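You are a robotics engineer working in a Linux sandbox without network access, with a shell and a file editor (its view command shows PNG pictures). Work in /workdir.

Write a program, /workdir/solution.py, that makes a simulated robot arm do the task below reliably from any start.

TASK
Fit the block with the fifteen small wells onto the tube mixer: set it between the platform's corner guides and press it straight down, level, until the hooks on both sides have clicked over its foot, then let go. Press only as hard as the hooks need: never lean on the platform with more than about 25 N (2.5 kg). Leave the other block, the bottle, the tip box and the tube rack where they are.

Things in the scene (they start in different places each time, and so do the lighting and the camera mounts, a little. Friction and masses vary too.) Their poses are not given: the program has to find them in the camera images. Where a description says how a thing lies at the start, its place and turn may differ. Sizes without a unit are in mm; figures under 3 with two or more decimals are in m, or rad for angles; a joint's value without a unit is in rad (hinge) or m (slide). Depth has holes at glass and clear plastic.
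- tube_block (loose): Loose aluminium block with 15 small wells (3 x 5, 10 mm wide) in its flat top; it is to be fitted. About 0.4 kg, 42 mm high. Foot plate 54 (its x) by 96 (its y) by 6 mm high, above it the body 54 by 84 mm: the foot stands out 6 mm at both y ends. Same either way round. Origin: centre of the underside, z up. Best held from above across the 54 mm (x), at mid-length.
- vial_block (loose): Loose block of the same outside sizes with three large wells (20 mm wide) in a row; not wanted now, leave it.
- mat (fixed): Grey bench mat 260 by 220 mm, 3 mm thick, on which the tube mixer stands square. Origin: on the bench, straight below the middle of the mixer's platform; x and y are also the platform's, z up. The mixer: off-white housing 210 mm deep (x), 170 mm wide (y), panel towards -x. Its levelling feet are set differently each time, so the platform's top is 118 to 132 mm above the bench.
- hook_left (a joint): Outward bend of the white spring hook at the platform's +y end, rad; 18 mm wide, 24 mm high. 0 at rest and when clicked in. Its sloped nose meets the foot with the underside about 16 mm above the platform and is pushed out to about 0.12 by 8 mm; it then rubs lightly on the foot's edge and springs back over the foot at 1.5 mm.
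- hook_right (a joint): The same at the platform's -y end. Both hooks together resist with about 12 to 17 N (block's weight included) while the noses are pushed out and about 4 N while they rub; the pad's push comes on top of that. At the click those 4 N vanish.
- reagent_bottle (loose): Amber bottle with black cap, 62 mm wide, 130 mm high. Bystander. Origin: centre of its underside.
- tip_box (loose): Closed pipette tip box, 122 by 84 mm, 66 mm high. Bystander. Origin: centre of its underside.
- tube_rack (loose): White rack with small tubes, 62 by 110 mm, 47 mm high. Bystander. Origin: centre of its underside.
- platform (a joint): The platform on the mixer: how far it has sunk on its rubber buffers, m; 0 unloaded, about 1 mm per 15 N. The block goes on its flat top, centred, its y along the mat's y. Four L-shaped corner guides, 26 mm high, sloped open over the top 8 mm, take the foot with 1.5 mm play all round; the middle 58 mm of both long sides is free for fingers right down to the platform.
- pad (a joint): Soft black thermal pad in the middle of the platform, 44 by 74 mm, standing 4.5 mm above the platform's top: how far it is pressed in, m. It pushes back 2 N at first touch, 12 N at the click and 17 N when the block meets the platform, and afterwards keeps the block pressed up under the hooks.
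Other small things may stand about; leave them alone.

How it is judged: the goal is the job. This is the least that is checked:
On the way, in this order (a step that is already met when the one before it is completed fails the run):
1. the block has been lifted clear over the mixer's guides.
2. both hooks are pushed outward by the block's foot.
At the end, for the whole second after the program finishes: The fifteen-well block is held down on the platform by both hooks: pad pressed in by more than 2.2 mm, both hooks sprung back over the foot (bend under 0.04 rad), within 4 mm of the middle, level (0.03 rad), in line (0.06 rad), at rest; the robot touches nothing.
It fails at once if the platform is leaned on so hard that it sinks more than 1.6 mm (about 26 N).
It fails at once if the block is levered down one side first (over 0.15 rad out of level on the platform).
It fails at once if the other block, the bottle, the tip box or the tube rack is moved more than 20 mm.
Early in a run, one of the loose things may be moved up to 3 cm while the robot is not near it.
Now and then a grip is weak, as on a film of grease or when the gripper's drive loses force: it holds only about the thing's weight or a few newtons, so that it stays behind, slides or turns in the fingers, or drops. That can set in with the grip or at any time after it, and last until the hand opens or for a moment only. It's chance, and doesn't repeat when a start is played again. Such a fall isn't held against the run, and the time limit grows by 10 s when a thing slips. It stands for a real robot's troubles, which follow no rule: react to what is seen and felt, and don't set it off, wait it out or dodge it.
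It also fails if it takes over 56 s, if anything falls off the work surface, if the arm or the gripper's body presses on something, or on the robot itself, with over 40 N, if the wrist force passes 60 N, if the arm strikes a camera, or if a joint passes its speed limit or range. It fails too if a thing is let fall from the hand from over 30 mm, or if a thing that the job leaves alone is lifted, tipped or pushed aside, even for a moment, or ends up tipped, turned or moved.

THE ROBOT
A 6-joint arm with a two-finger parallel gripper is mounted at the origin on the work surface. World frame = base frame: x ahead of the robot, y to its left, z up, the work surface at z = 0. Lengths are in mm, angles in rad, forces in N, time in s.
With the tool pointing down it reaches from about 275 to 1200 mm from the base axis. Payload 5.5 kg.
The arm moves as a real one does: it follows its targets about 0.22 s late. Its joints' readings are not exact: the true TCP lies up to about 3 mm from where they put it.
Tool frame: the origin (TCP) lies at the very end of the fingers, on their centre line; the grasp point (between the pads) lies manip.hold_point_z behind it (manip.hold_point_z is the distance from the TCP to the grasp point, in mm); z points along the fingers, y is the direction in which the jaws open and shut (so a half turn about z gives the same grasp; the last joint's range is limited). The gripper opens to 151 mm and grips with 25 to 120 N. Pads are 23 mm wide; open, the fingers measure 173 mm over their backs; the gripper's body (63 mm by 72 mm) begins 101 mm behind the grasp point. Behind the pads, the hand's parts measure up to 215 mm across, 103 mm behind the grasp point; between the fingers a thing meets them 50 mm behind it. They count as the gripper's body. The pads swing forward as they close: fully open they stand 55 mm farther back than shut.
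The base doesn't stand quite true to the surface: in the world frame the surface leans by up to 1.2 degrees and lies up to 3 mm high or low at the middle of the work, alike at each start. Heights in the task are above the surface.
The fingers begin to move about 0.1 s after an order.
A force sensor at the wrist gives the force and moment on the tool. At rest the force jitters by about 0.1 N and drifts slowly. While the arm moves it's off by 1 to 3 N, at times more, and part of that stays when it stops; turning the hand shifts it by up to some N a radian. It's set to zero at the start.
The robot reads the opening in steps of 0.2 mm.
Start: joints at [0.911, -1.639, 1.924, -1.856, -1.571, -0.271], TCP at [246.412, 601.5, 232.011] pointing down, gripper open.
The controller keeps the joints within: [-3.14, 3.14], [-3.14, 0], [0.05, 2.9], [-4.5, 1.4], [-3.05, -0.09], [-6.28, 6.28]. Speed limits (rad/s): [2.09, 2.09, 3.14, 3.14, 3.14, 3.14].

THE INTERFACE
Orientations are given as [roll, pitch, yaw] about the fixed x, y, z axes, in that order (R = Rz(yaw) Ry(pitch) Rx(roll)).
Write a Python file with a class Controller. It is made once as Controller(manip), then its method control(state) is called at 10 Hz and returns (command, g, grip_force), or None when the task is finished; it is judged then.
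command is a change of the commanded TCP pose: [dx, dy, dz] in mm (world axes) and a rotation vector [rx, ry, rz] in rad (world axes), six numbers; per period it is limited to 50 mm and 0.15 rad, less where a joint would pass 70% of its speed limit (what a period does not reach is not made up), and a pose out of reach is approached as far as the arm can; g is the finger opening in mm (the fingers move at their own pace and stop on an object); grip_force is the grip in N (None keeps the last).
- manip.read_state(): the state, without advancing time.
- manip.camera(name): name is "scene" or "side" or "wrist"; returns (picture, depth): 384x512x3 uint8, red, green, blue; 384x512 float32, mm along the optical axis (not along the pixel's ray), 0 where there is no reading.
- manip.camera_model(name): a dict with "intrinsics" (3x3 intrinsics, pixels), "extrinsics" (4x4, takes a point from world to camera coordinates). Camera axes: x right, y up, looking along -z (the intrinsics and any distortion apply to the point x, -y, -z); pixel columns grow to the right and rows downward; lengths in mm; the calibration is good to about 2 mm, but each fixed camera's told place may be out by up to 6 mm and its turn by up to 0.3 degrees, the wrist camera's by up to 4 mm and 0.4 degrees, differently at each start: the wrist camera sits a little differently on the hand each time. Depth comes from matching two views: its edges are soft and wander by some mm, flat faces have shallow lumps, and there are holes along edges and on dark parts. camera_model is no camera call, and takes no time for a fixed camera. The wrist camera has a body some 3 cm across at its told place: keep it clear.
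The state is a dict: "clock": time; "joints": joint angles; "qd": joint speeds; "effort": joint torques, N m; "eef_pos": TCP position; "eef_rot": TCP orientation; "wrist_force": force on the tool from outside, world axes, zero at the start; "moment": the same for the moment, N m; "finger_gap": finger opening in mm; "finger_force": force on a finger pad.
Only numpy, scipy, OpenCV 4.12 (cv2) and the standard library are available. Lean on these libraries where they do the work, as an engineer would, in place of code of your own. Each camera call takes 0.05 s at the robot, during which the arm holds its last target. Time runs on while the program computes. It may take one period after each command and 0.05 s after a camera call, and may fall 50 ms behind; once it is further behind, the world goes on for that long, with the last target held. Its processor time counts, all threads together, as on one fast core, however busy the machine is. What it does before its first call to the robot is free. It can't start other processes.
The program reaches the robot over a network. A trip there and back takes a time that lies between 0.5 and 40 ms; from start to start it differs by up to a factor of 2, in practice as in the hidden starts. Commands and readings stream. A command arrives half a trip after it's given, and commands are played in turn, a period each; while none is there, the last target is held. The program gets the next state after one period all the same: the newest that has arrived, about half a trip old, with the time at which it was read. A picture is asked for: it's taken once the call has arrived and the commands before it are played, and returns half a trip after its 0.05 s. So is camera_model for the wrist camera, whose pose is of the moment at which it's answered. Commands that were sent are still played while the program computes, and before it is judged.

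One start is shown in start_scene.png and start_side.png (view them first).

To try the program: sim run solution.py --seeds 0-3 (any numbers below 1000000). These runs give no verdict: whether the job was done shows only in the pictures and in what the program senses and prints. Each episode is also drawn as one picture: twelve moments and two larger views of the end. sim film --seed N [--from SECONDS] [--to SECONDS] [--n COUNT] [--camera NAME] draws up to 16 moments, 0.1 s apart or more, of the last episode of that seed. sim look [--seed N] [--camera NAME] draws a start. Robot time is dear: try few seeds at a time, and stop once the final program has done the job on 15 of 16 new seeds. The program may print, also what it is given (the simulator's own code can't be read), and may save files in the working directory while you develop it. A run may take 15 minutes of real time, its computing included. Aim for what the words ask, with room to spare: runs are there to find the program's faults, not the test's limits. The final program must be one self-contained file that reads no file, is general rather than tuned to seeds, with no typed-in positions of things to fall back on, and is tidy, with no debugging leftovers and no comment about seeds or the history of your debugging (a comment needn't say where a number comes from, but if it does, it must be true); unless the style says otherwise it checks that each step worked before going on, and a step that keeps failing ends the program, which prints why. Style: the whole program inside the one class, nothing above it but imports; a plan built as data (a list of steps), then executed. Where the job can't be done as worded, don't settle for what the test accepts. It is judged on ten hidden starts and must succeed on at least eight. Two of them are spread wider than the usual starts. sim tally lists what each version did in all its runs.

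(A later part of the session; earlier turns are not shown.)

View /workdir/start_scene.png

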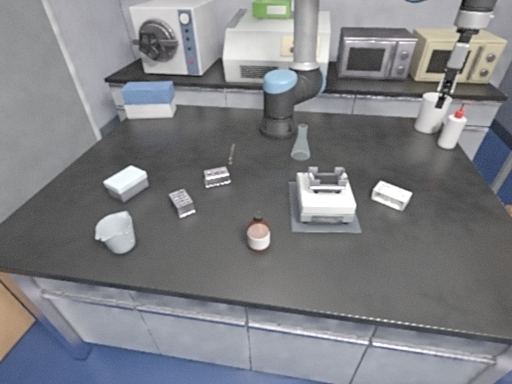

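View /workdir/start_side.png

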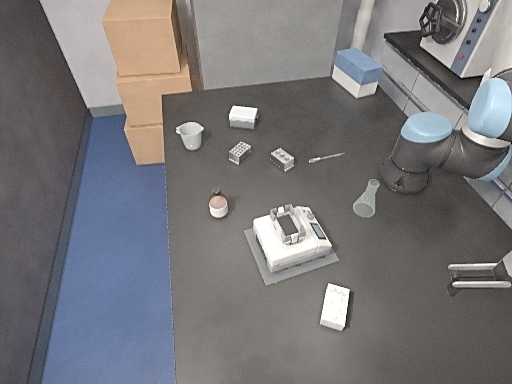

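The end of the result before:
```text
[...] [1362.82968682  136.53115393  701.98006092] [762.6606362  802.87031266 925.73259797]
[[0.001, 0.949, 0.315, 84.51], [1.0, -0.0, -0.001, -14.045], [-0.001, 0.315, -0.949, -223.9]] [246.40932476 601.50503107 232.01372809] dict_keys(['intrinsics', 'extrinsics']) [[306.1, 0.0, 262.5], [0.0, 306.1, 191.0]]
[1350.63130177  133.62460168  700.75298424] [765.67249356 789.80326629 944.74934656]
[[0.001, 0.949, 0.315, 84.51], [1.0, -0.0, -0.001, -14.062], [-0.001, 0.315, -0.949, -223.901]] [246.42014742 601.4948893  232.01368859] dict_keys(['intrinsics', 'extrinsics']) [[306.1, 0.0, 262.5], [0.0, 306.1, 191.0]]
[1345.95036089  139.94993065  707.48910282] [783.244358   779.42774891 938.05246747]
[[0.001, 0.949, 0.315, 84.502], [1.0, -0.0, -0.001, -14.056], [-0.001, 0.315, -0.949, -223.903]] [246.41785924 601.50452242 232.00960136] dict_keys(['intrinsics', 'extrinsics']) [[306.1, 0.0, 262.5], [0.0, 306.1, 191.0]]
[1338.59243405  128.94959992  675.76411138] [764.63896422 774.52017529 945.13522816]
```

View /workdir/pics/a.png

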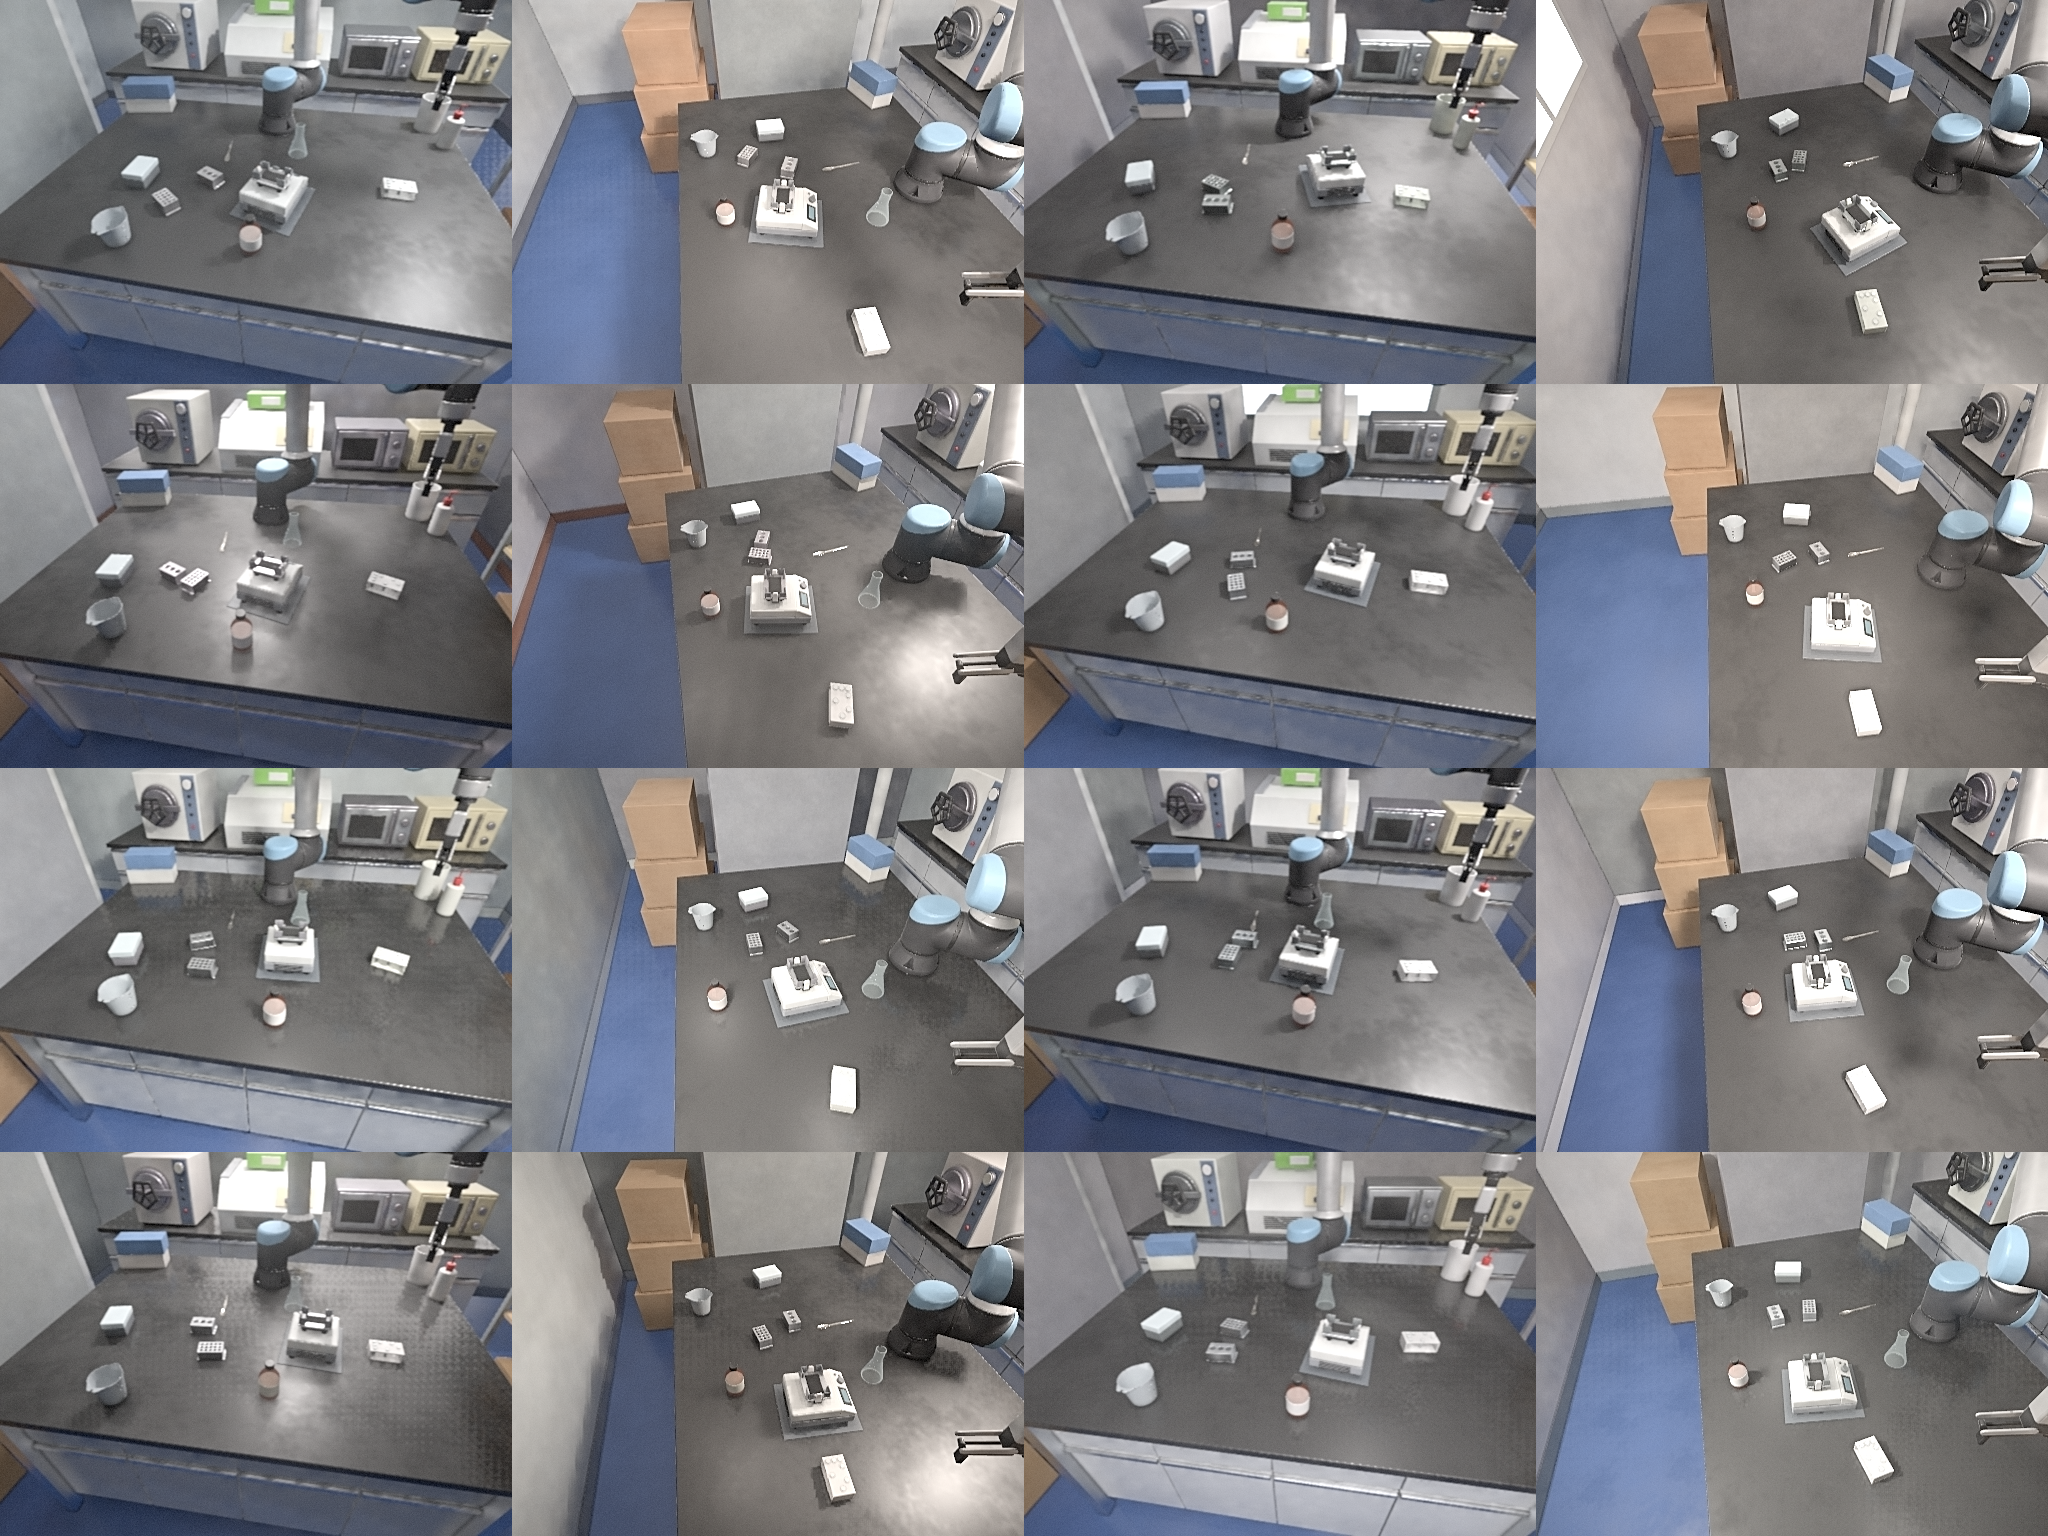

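```bash
cd /workdir; cat > dev/u.py <<'E'
import pickle,glob,numpy as np,cv2
from scipy.spatial.transform import Rotation as R
def cloud(c):
    im,D,m=c;K=m['intrinsics'];E=np.linalg.inv(m['extrinsics'])
    v,u=np.mgrid[:384,:512]
    P=np.stack([(u-K[0,2])/K[0,0]*D,-(v-K[1,2])/K[1,1]*D,-D],-1)
    return P@E[:3,:3].T+E[:3,3],D>0
def hmap(P,x0,x1,y0,y1,r,zmax=180,z0=-20):
    H=np.full((int((x1-x0)/r),int((y1-y0)/r)),-99.)
    i=((P[:,0]-x0)/r).astype(int);j=((P[:,1]-y0)/r).astype(int)
    k=(i>=0)&(j>=0)&(i<H.shape[0])&(j<H.shape[1])&(P[:,2]<zmax+50)
    np.maximum.at(H,(i[k],j[k]),P[k,2])
    im=cv2.applyColorMap(np.clip((H-z0)/(zmax-z0)*255,0,255).astype(np.uint8),cv2.COLORMAP_TURBO);im[H==-99]=0
    return im
E
cat > dev/v2.py <<'E'
from u import *
fs=sorted(glob.glob('data/start_*.pkl'))
rows=[]
for f in [fs[0],fs[2],fs[5]]:
    d=pickle.load(open(f,'rb'));r=[]
    for n in ['scene','side']:
        P,ok=cloud(d[n]);r.append(cv2.resize(hmap(P[ok],150,1050,-600,600,5),None,fx=3,fy=3,interpolation=0))
    rows.append(np.hstack(r))
cv2.imwrite('pics/a.png',np.vstack(rows))
d=pickle.load(open(fs[0],'rb'))
cv2.imwrite('pics/b.png',np.hstack([d['wrist'][0][...,::-1],cv2.applyColorMap(np.clip(d['wrist'][1]/3,0,255).astype(np.uint8),cv2.COLORMAP_TURBO)]))
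E
python3 dev/v2.py
```

View /workdir/pics/a.png

View /workdir/pics/b.png

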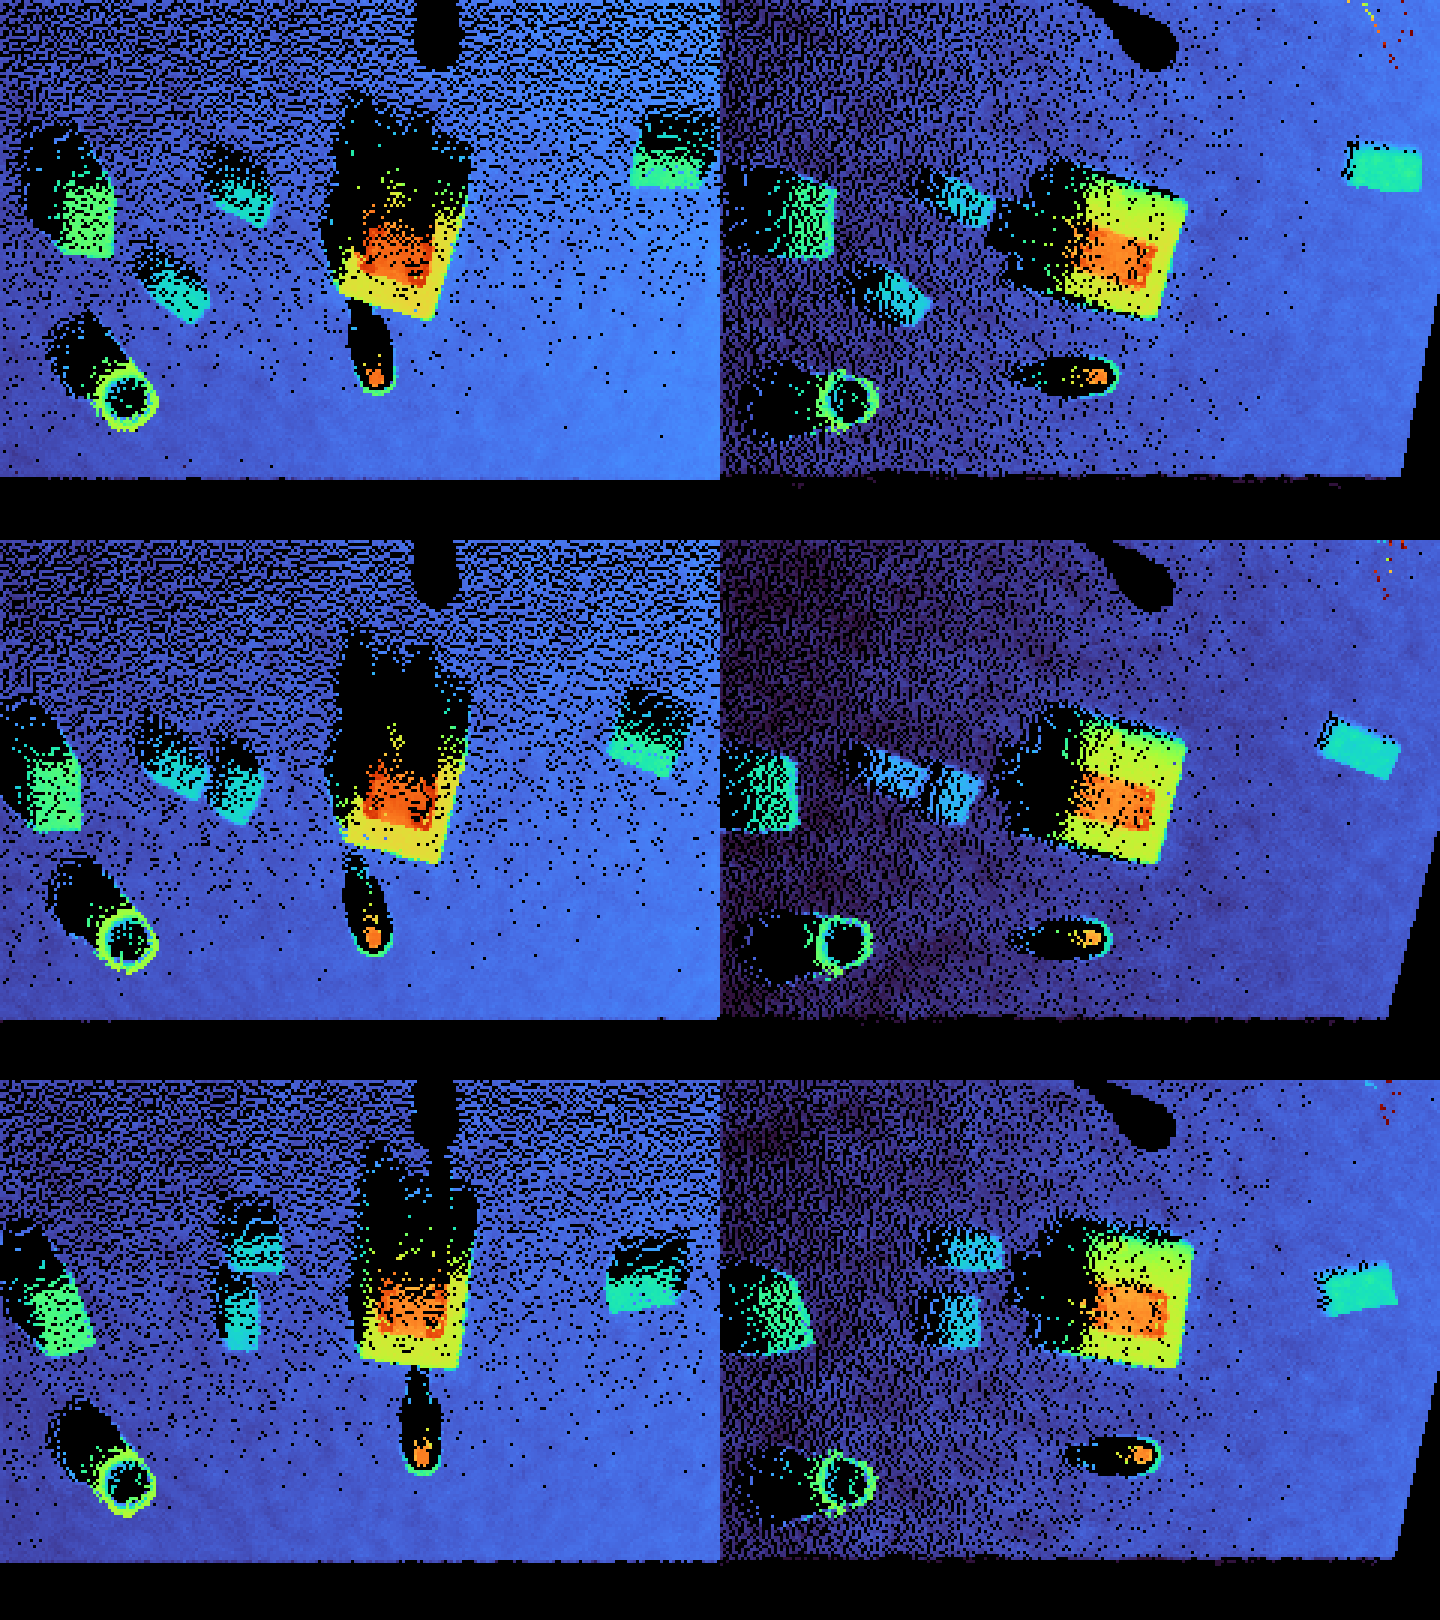

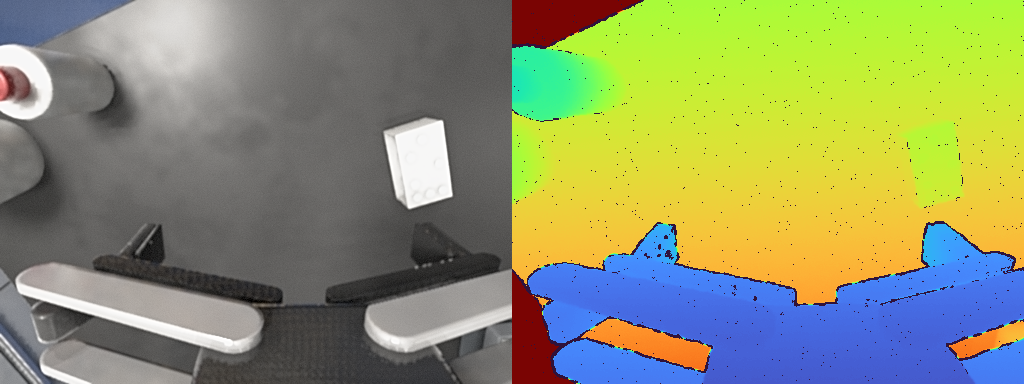

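```bash
cd /workdir; cat > dev/v3.py <<'E'
from u import *
def plane(P):
    c=np.array([0,0,0.])
    A=np.c_[P[:,:2],np.ones(len(P))]
    for tol in (25,10,5,3):
        k=abs(P[:,2]-A@c)<tol
        c=np.linalg.lstsq(A[k],P[k,2],rcond=None)[0]
    return c
fs=sorted(glob.glob('data/start_*.pkl'))
ims=[]
for f in fs:
    d=pickle.load(open(f,'rb'));Q=[]
    for n in ['scene','side','wrist']:
        P,ok=cloud(d[n]);P=P[ok];r=np.hypot(P[:,0],P[:,1]);P=P[(r>200)&(r<1100)&(P[:,0]>100)]
        c=plane(P[::5]);print(n,np.round(c[:2]*1000,1),round(c@[550,0,1],1),end=' | ')
        P[:,2]-=P[:,:2]@c[:2]+c[2]
        if n!='wrist':Q.append(P)
    print()
    ims.append(cv2.resize(hmap(np.vstack(Q),300,850,-450,350,4,zmax=160,z0=0),None,fx=3,fy=3,interpolation=0))
cv2.imwrite('pics/a.png',np.vstack([np.hstack(ims[i:i+2]) for i in range(0,8,2)]))
E
python3 dev/v3.py
```

View /workdir/pics/a.png

```text
scene [-3.  15.7] 4.7 | side [-2.7 14. ] -1.8 | wrist [-8.2 12.5] -4.3 | 
scene [ 2.4 15. ] -4.7 | side [-0.9 11.1] -2.1 | wrist [-4.7 10.5] -2.6 | 
scene [-1.1 13.2] 2.2 | side [-0.9 14.2] -8.8 | wrist [-4.6 10. ] -6.9 | 
scene [ 1.8 17.6] -6.5 | side [ 6.2 13.7] -8.1 | wrist [ 0.9 10.4] -1.4 | 
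scene [ 2.9 10.4] -2.6 | side [2.4 6.3] 3.0 | wrist [-6.2 11.1] -1.4 | 
scene [-0.9 10.4] -0.0 | side [ 2.3 14.1] -4.8 | wrist [-1.7 11.2] -4.4 | 
scene [ 3.5 12.3] 1.2 | side [ 5.3 10.8] -2.2 | wrist [-5.2 10.5] -0.1 | 
scene [-1.1 13.1] -2.5 | side [ 1.6 11.5] 1.5 | wrist [-3.   7.1] -1.1 |
```

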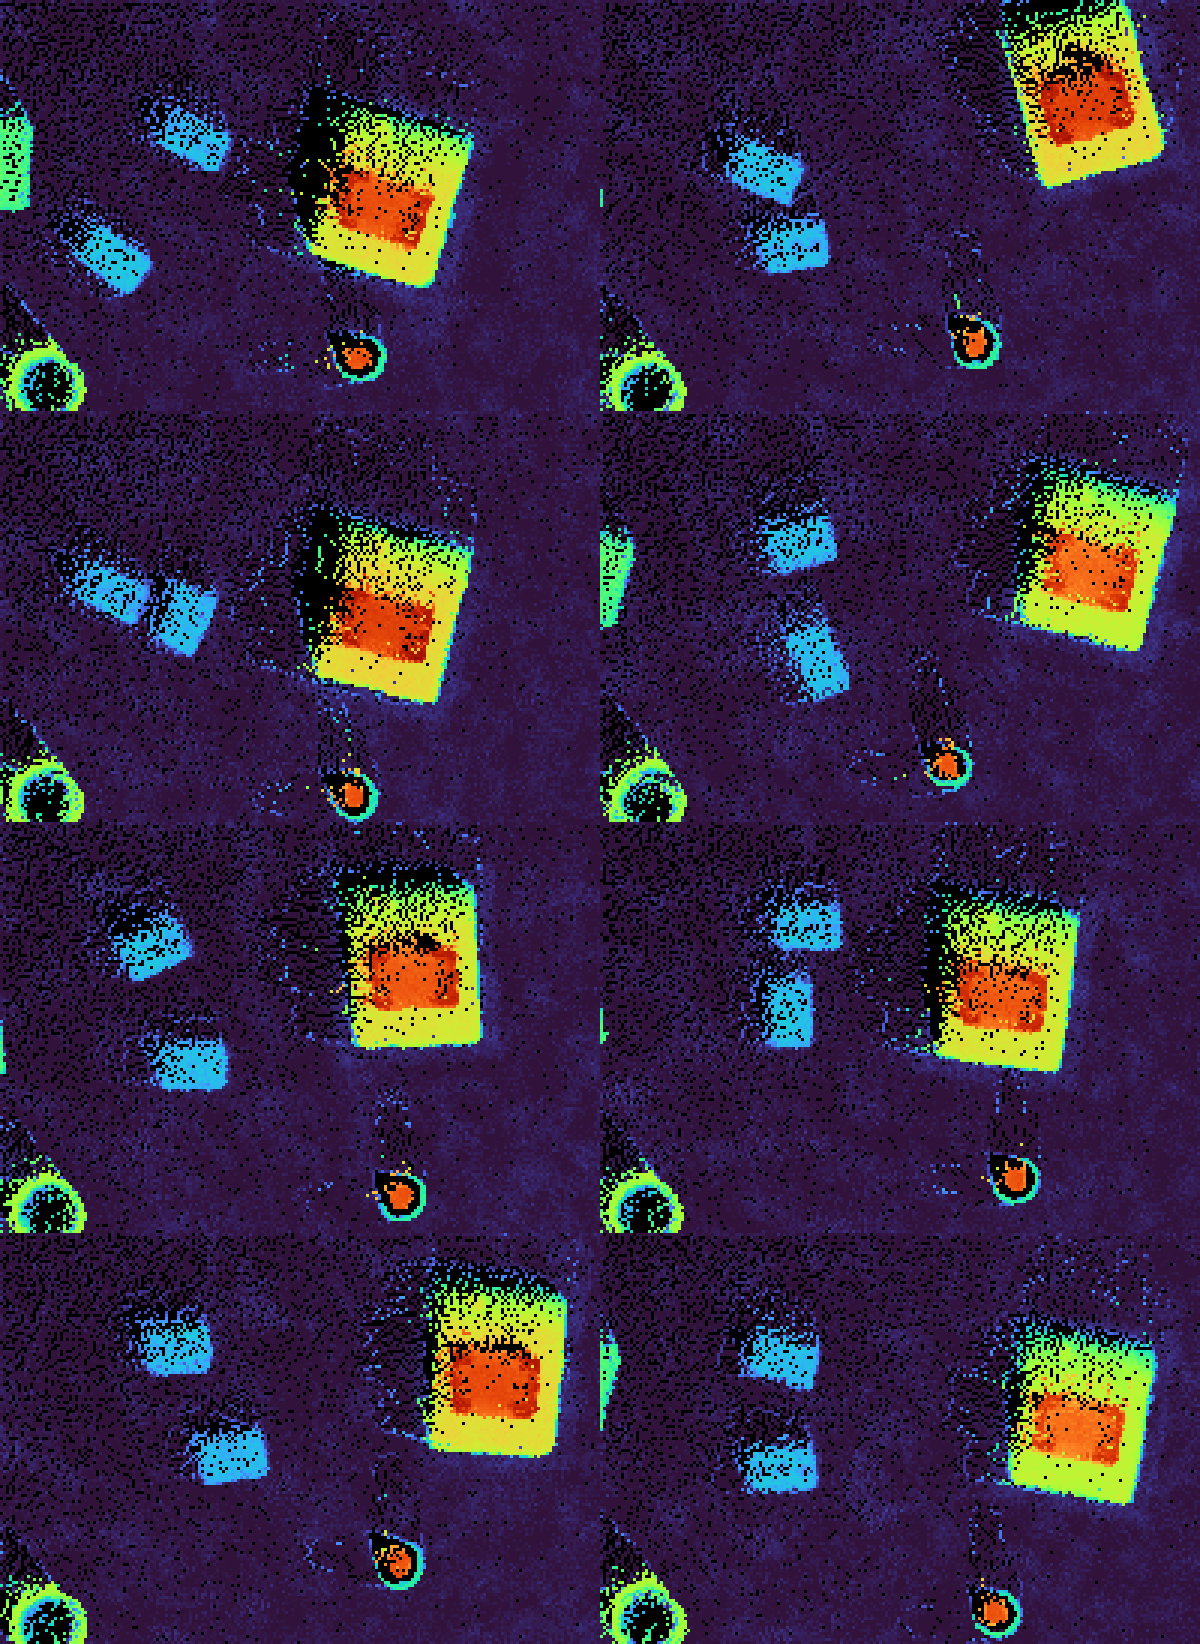

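```bash
cd /workdir; cat > dev/cap2.py <<'E'
import numpy as np, pickle, time, cv2
from scipy.spatial.transform import Rotation as R
class Controller:
    def __init__(s, manip):
        s.m=manip; s.gen=s.run(); s.g=150; s.f=60; s.log={'tr':[]}
    def control(s, st):
        s.st=st; s.log['tr'].append(st)
        c=next(s.gen,None)
        if c is None:
            pickle.dump(s.log,open('/workdir/data/w_%d.pkl'%(time.time()*1000),'wb')); return None
        return c,s.g,s.f
    def cloud(s,n,tag=None):
        im,D=s.m.camera(n);m=s.m.camera_model(n)
        s.log[tag or n]=(im,D,m); s.log[(tag or n)+'_st']=s.m.read_state()
        K=m['intrinsics'];E=np.linalg.inv(m['extrinsics'])
        v,u=np.mgrid[:384,:512]
        P=np.stack([(u-K[0,2])/K[0,0]*D,-(v-K[1,2])/K[1,1]*D,-D],-1)
        return (P@E[:3,:3].T+E[:3,3])[D>0]
    def move(s,p,yaw,v=400,w=6):
        Rt=R.from_euler('x',0.0125)*R.from_euler('xyz',[np.pi,0,yaw])
        d=np.array(p)-s.p; r=(Rt*s.R.inv()).as_rotvec()
        n=int(max(np.linalg.norm(d)/v*15,np.linalg.norm(r)/1.2*15,4))+1
        u=(1-np.cos(np.linspace(0,np.pi,n+1)))/2
        for k in np.diff(u): yield np.r_[d*k,r*k]
        s.p=np.array(p,float);s.R=Rt
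        for i in range(w): yield np.zeros(6)
        print(round(s.st['clock'],2),np.round(s.st['eef_pos']-s.p,2),s.st['wrist_force'].round(2),s.st['finger_gap'])
    def run(s):
        s.p=s.st['eef_pos'].copy();s.R=R.from_euler('xyz',s.st['eef_rot'])
        Q=[]
        for n in ['scene','side']:
            P=s.cloud(n);r=np.hypot(P[:,0],P[:,1]);P=P[(r>250)&(r<1000)&(P[:,0]>150)]
            c=np.zeros(3);A=np.c_[P[::5,:2],np.ones(len(P[::5]))];z=P[::5,2]
            for tol in (25,10,5,3):
                k=abs(z-A@c)<tol;c=np.linalg.lstsq(A[k],z[k],rcond=None)[0]
            P[:,2]-=P[:,:2]@c[:2]+c[2];Q.append(P)
        Q=np.vstack(Q)
        H=np.zeros((250,500),np.float32);ij=((Q[:,:2]+[0,1000])/4).astype(int);k=Q[:,2]<200
        np.maximum.at(H,tuple(ij[k].T),Q[k,2])
        H=cv2.morphologyEx(H,cv2.MORPH_CLOSE,np.ones((2,2)))
        def rects(M):
            M=cv2.morphologyEx(M.astype(np.uint8),cv2.MORPH_OPEN,np.ones((5,5)))
            o=[]
            for c in cv2.findContours(M,cv2.RETR_EXTERNAL,cv2.CHAIN_APPROX_SIMPLE)[0]:
                (j,i),(a,b),t=cv2.minAreaRect(c); t=np.radians(t)
                yaw=np.pi/2-t if a>b else -t
                o.append((cv2.contourArea(c)*16,np.array([i*4,j*4-1000]),4*max(a,b),4*min(a,b),yaw%np.pi))
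            return sorted(o,key=lambda x:-x[0])
        pl=rects((H>118)&(H<170))[0];print(pl)
        bl=[b for b in rects((H>32)&(H<48)) if b[0]>1500];print(bl)
        ex=lambda y:np.array([np.cos(y),np.sin(y)])
        yield from s.move([*pl[1],260],pl[4]); s.cloud('wrist','p0')
        yield from s.move([*(pl[1]-30*ex(pl[4])),190],pl[4]); s.cloud('wrist','p1')
        yield from s.move([*pl[1],170],pl[4]); s.cloud('wrist','p2')
        yield from s.move([*(pl[1]-30*ex(pl[4])),140],pl[4]); s.cloud('wrist','p3')
        yield from s.move([*pl[1],220],pl[4],w=0)
        b=[b for b in bl if b[1][1]<0][0]
        yield from s.move([*b[1],200],b[4]); s.cloud('wrist','b0')
        yield from s.move([*(b[1]-20*ex(b[4])),80],b[4]); P=s.cloud('wrist','b1')
        P=P[(np.linalg.norm(P[:,:2]-b[1],axis=1)<60)&(P[:,2]>32)&(P[:,2]<55)]
        (x,y),(a,c),t=cv2.minAreaRect(P[:,:2].astype(np.float32));print(x,y,a,c,t,np.median(P[:,2]))
        yaw=np.radians(t if a>c else t+90);yaw=b[4]+(yaw-b[4]+np.pi/2)%np.pi-np.pi/2
        top=np.median(P[:,2]);s.g=80
        yield from s.move([x,y,80],yaw,w=8); s.cloud('wrist','b2')
        yield from s.move([x,y,top-34],yaw,v=100); s.cloud('wrist','b3')
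        s.g=40
        for i in range(10): yield np.zeros(6)
        s.cloud('wrist','h0')
        yield from s.move([x,y,210],yaw,v=200); s.cloud('wrist','h1')
        yield from s.move([*pl[1],200],pl[4],v=200); s.cloud('wrist','h2')
        yield from s.move([*pl[1],178],pl[4],v=200); s.cloud('wrist','h3')
E
sim run dev/cap2.py --seeds 0; cat > dev/v4.py <<'E'
from u import *
import sys
d=pickle.load(open(sorted(glob.glob('data/w_*.pkl'))[-1],'rb'))
ims=[d[k][0][...,::-1] for k in 'p0 p1 p2 p3 b0 b1 b2 b3 h0 h1 h2 h3'.split()]
cv2.imwrite('pics/a.png',np.vstack([np.hstack(ims[i:i+3]) for i in range(0,12,3)]))
E
python3 dev/v4.py
```

View /workdir/pics/a.png

```text
seed 0: ran (23.31 s)
  peaks (forces smoothed over 0.04 s; joint_speed as a share of its limit): {'wrist_N': 9.7, 'joint_speed': 0.38}
  printed:
    (8488.0, array([578.86126709,  64.35595703]), 121.21895599365234, 82.08528900146484, np.float64(1.2679114873317405))
    [(4472.0, array([ 646.43908691, -299.95117188]), 99.3265151977539, 63.718894958496094, np.float64(0.8960554361674397)), (4400.0, array([436., 512.]), 112.0, 64.0, np.float64(1.5707963267948966)), (4128.0, array([ 489.6000061 , -186.79992676]), 89.44271850585938, 59.032188415527344, np.float64(1.1071487361541847))]
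    3.12 [-0.07  0.12 -0.  ] [ 0.09  0.24 -0.22] 149.952
    4.31 [0.02 0.1  0.21] [ 0.04  0.14 -0.2 ] 149.952
    5.48 [-0.03 -0.08  0.07] [-0.12 -0.    0.  ] 149.952
    6.67 [0.03 0.1  0.11] [-0.05  0.1  -0.  ] 149.952
    7.25 [ -3.23 -12.36 -34.3 ] [-0.34  0.65 -0.11] 149.952
    9.25 [-0.04  0.22  0.  ] [0.05 0.02 0.1 ] 149.952
    10.43 [0.03 0.06 0.36] [ 0.23 -0.04 -0.02] 149.952
    652.922607421875 -322.66925048828125 85.55200958251953 54.36066818237305 52.52476501464844 36.14651998443975
    11.81 [-0.02  0.01  0.  ] [ 0.    0.09 -0.1 ] 80.064
    13.69 [0.   0.01 0.06] [0.03 0.13 0.17] 80.064
    17.06 [-0.28  0.24 -0.59] [ 0.23 -0.01 -4.49] 52.416000000000004
    20.74 [-0.36  0.03 -0.44] [ 0.01  0.02 -4.67] 52.416000000000004
    21.92 [-0.39  0.09 -0.37] [-0.04  0.23 -4.36] 52.416000000000004
seed 0 drawn, picture: /workdir/pics/film_9_0.png
1 run
```

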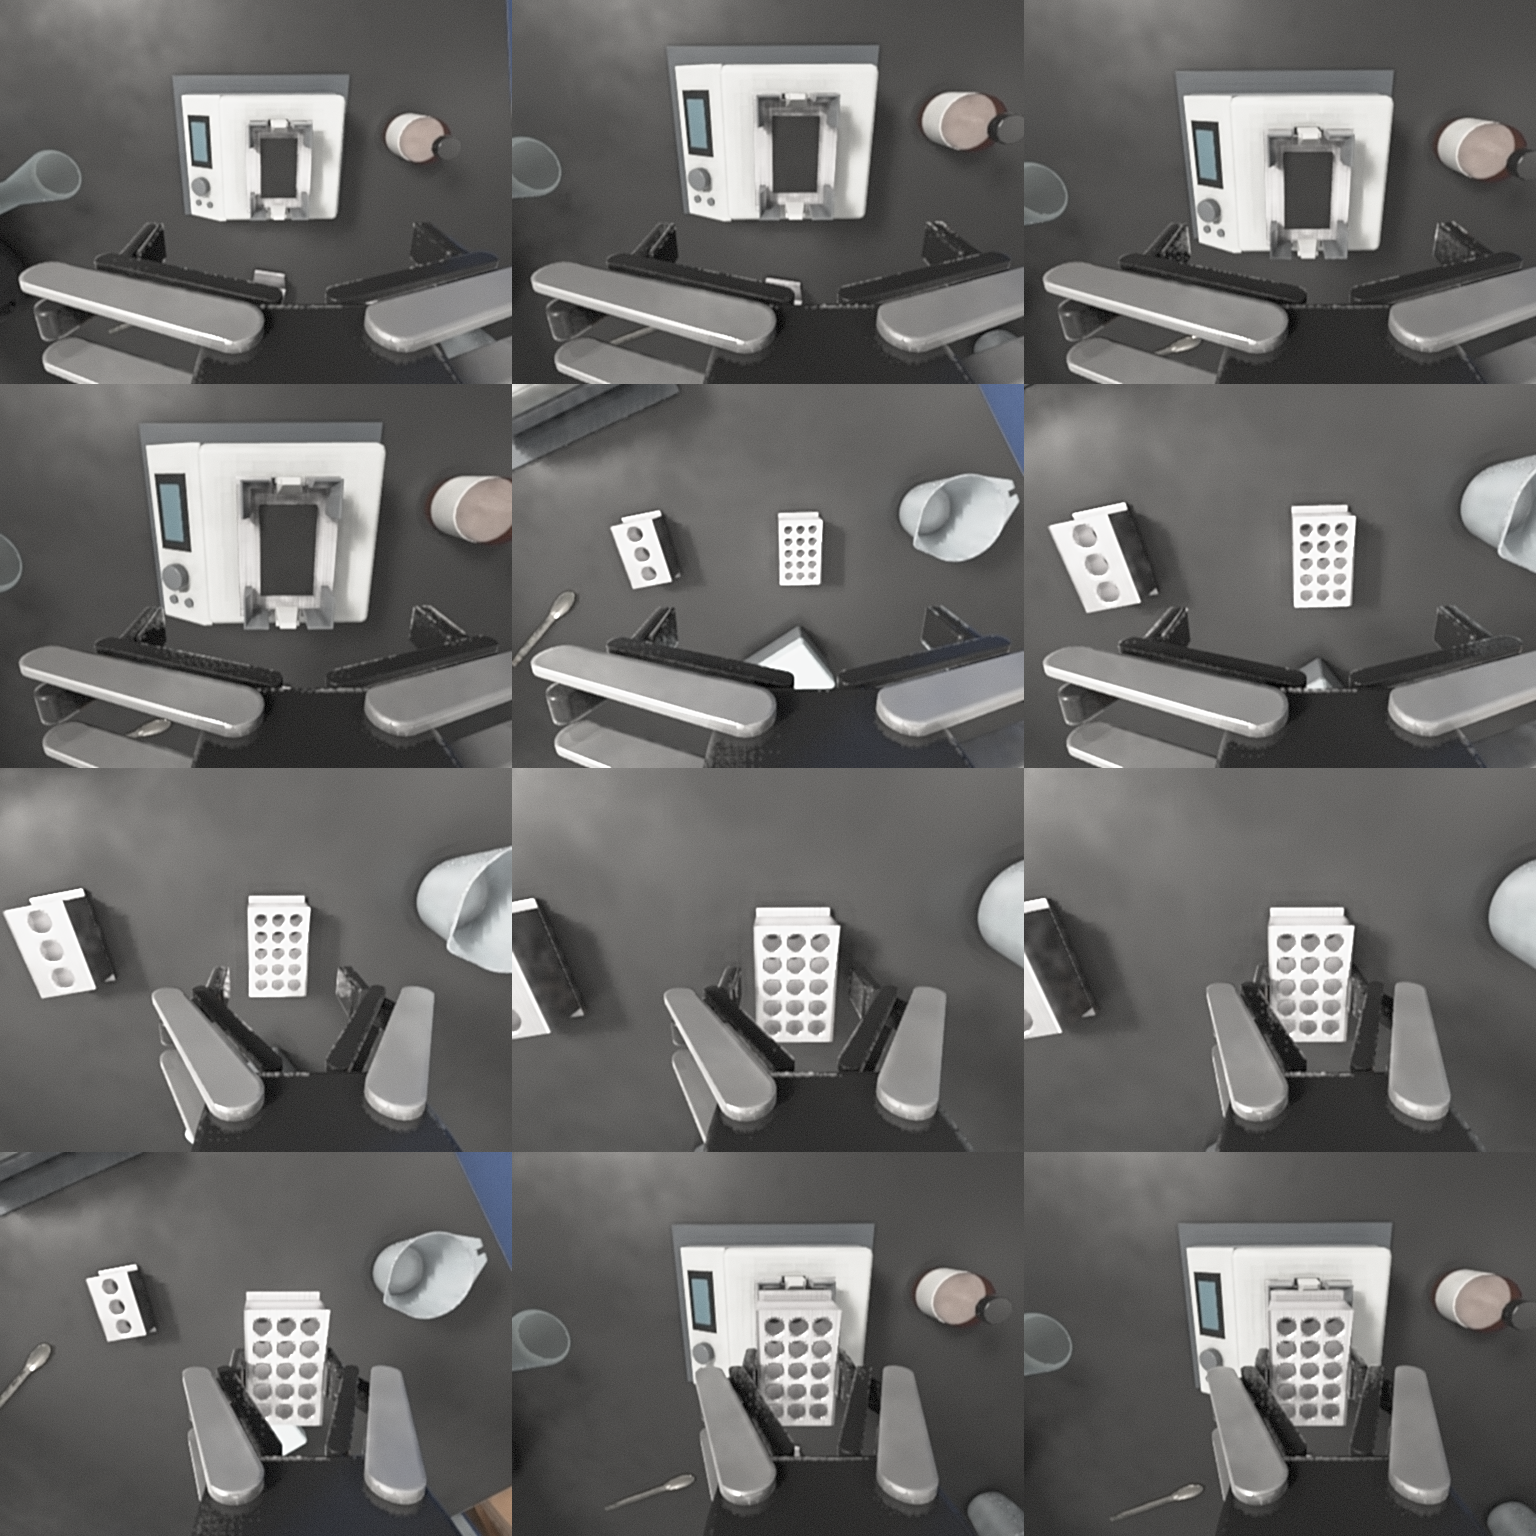

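```bash
cd /workdir; cat > dev/v5.py <<'E'
from u import *
d=pickle.load(open(sorted(glob.glob('data/w_*.pkl'))[-1],'rb'))
rows=[]
for k,(z0,z1),(u0,v0) in [('p3',(105,160),(200,80)),('b3',(0,50),(200,120)),('h3',(175,225),(200,110))]:
    P,ok=cloud(d[k]);z=P[...,2]-0.0125*(P[...,1]-np.median(P[180:200,280:290,1]))
    c=cv2.applyColorMap(np.clip((z-z0)/(z1-z0)*255,0,255).astype(np.uint8),cv2.COLORMAP_TURBO);c[~ok]=0
    f=lambda a,i:cv2.resize(a[v0:v0+180,u0:u0+170],None,fx=4,fy=4,interpolation=i)
    rows.append(np.vstack([f(d[k][0][...,::-1],2),f(c,0)]))
cv2.imwrite('pics/a.png',np.hstack(rows))
E
python3 dev/v5.py
```

View /workdir/pics/a.png

View /workdir/pics/film_9_0.png

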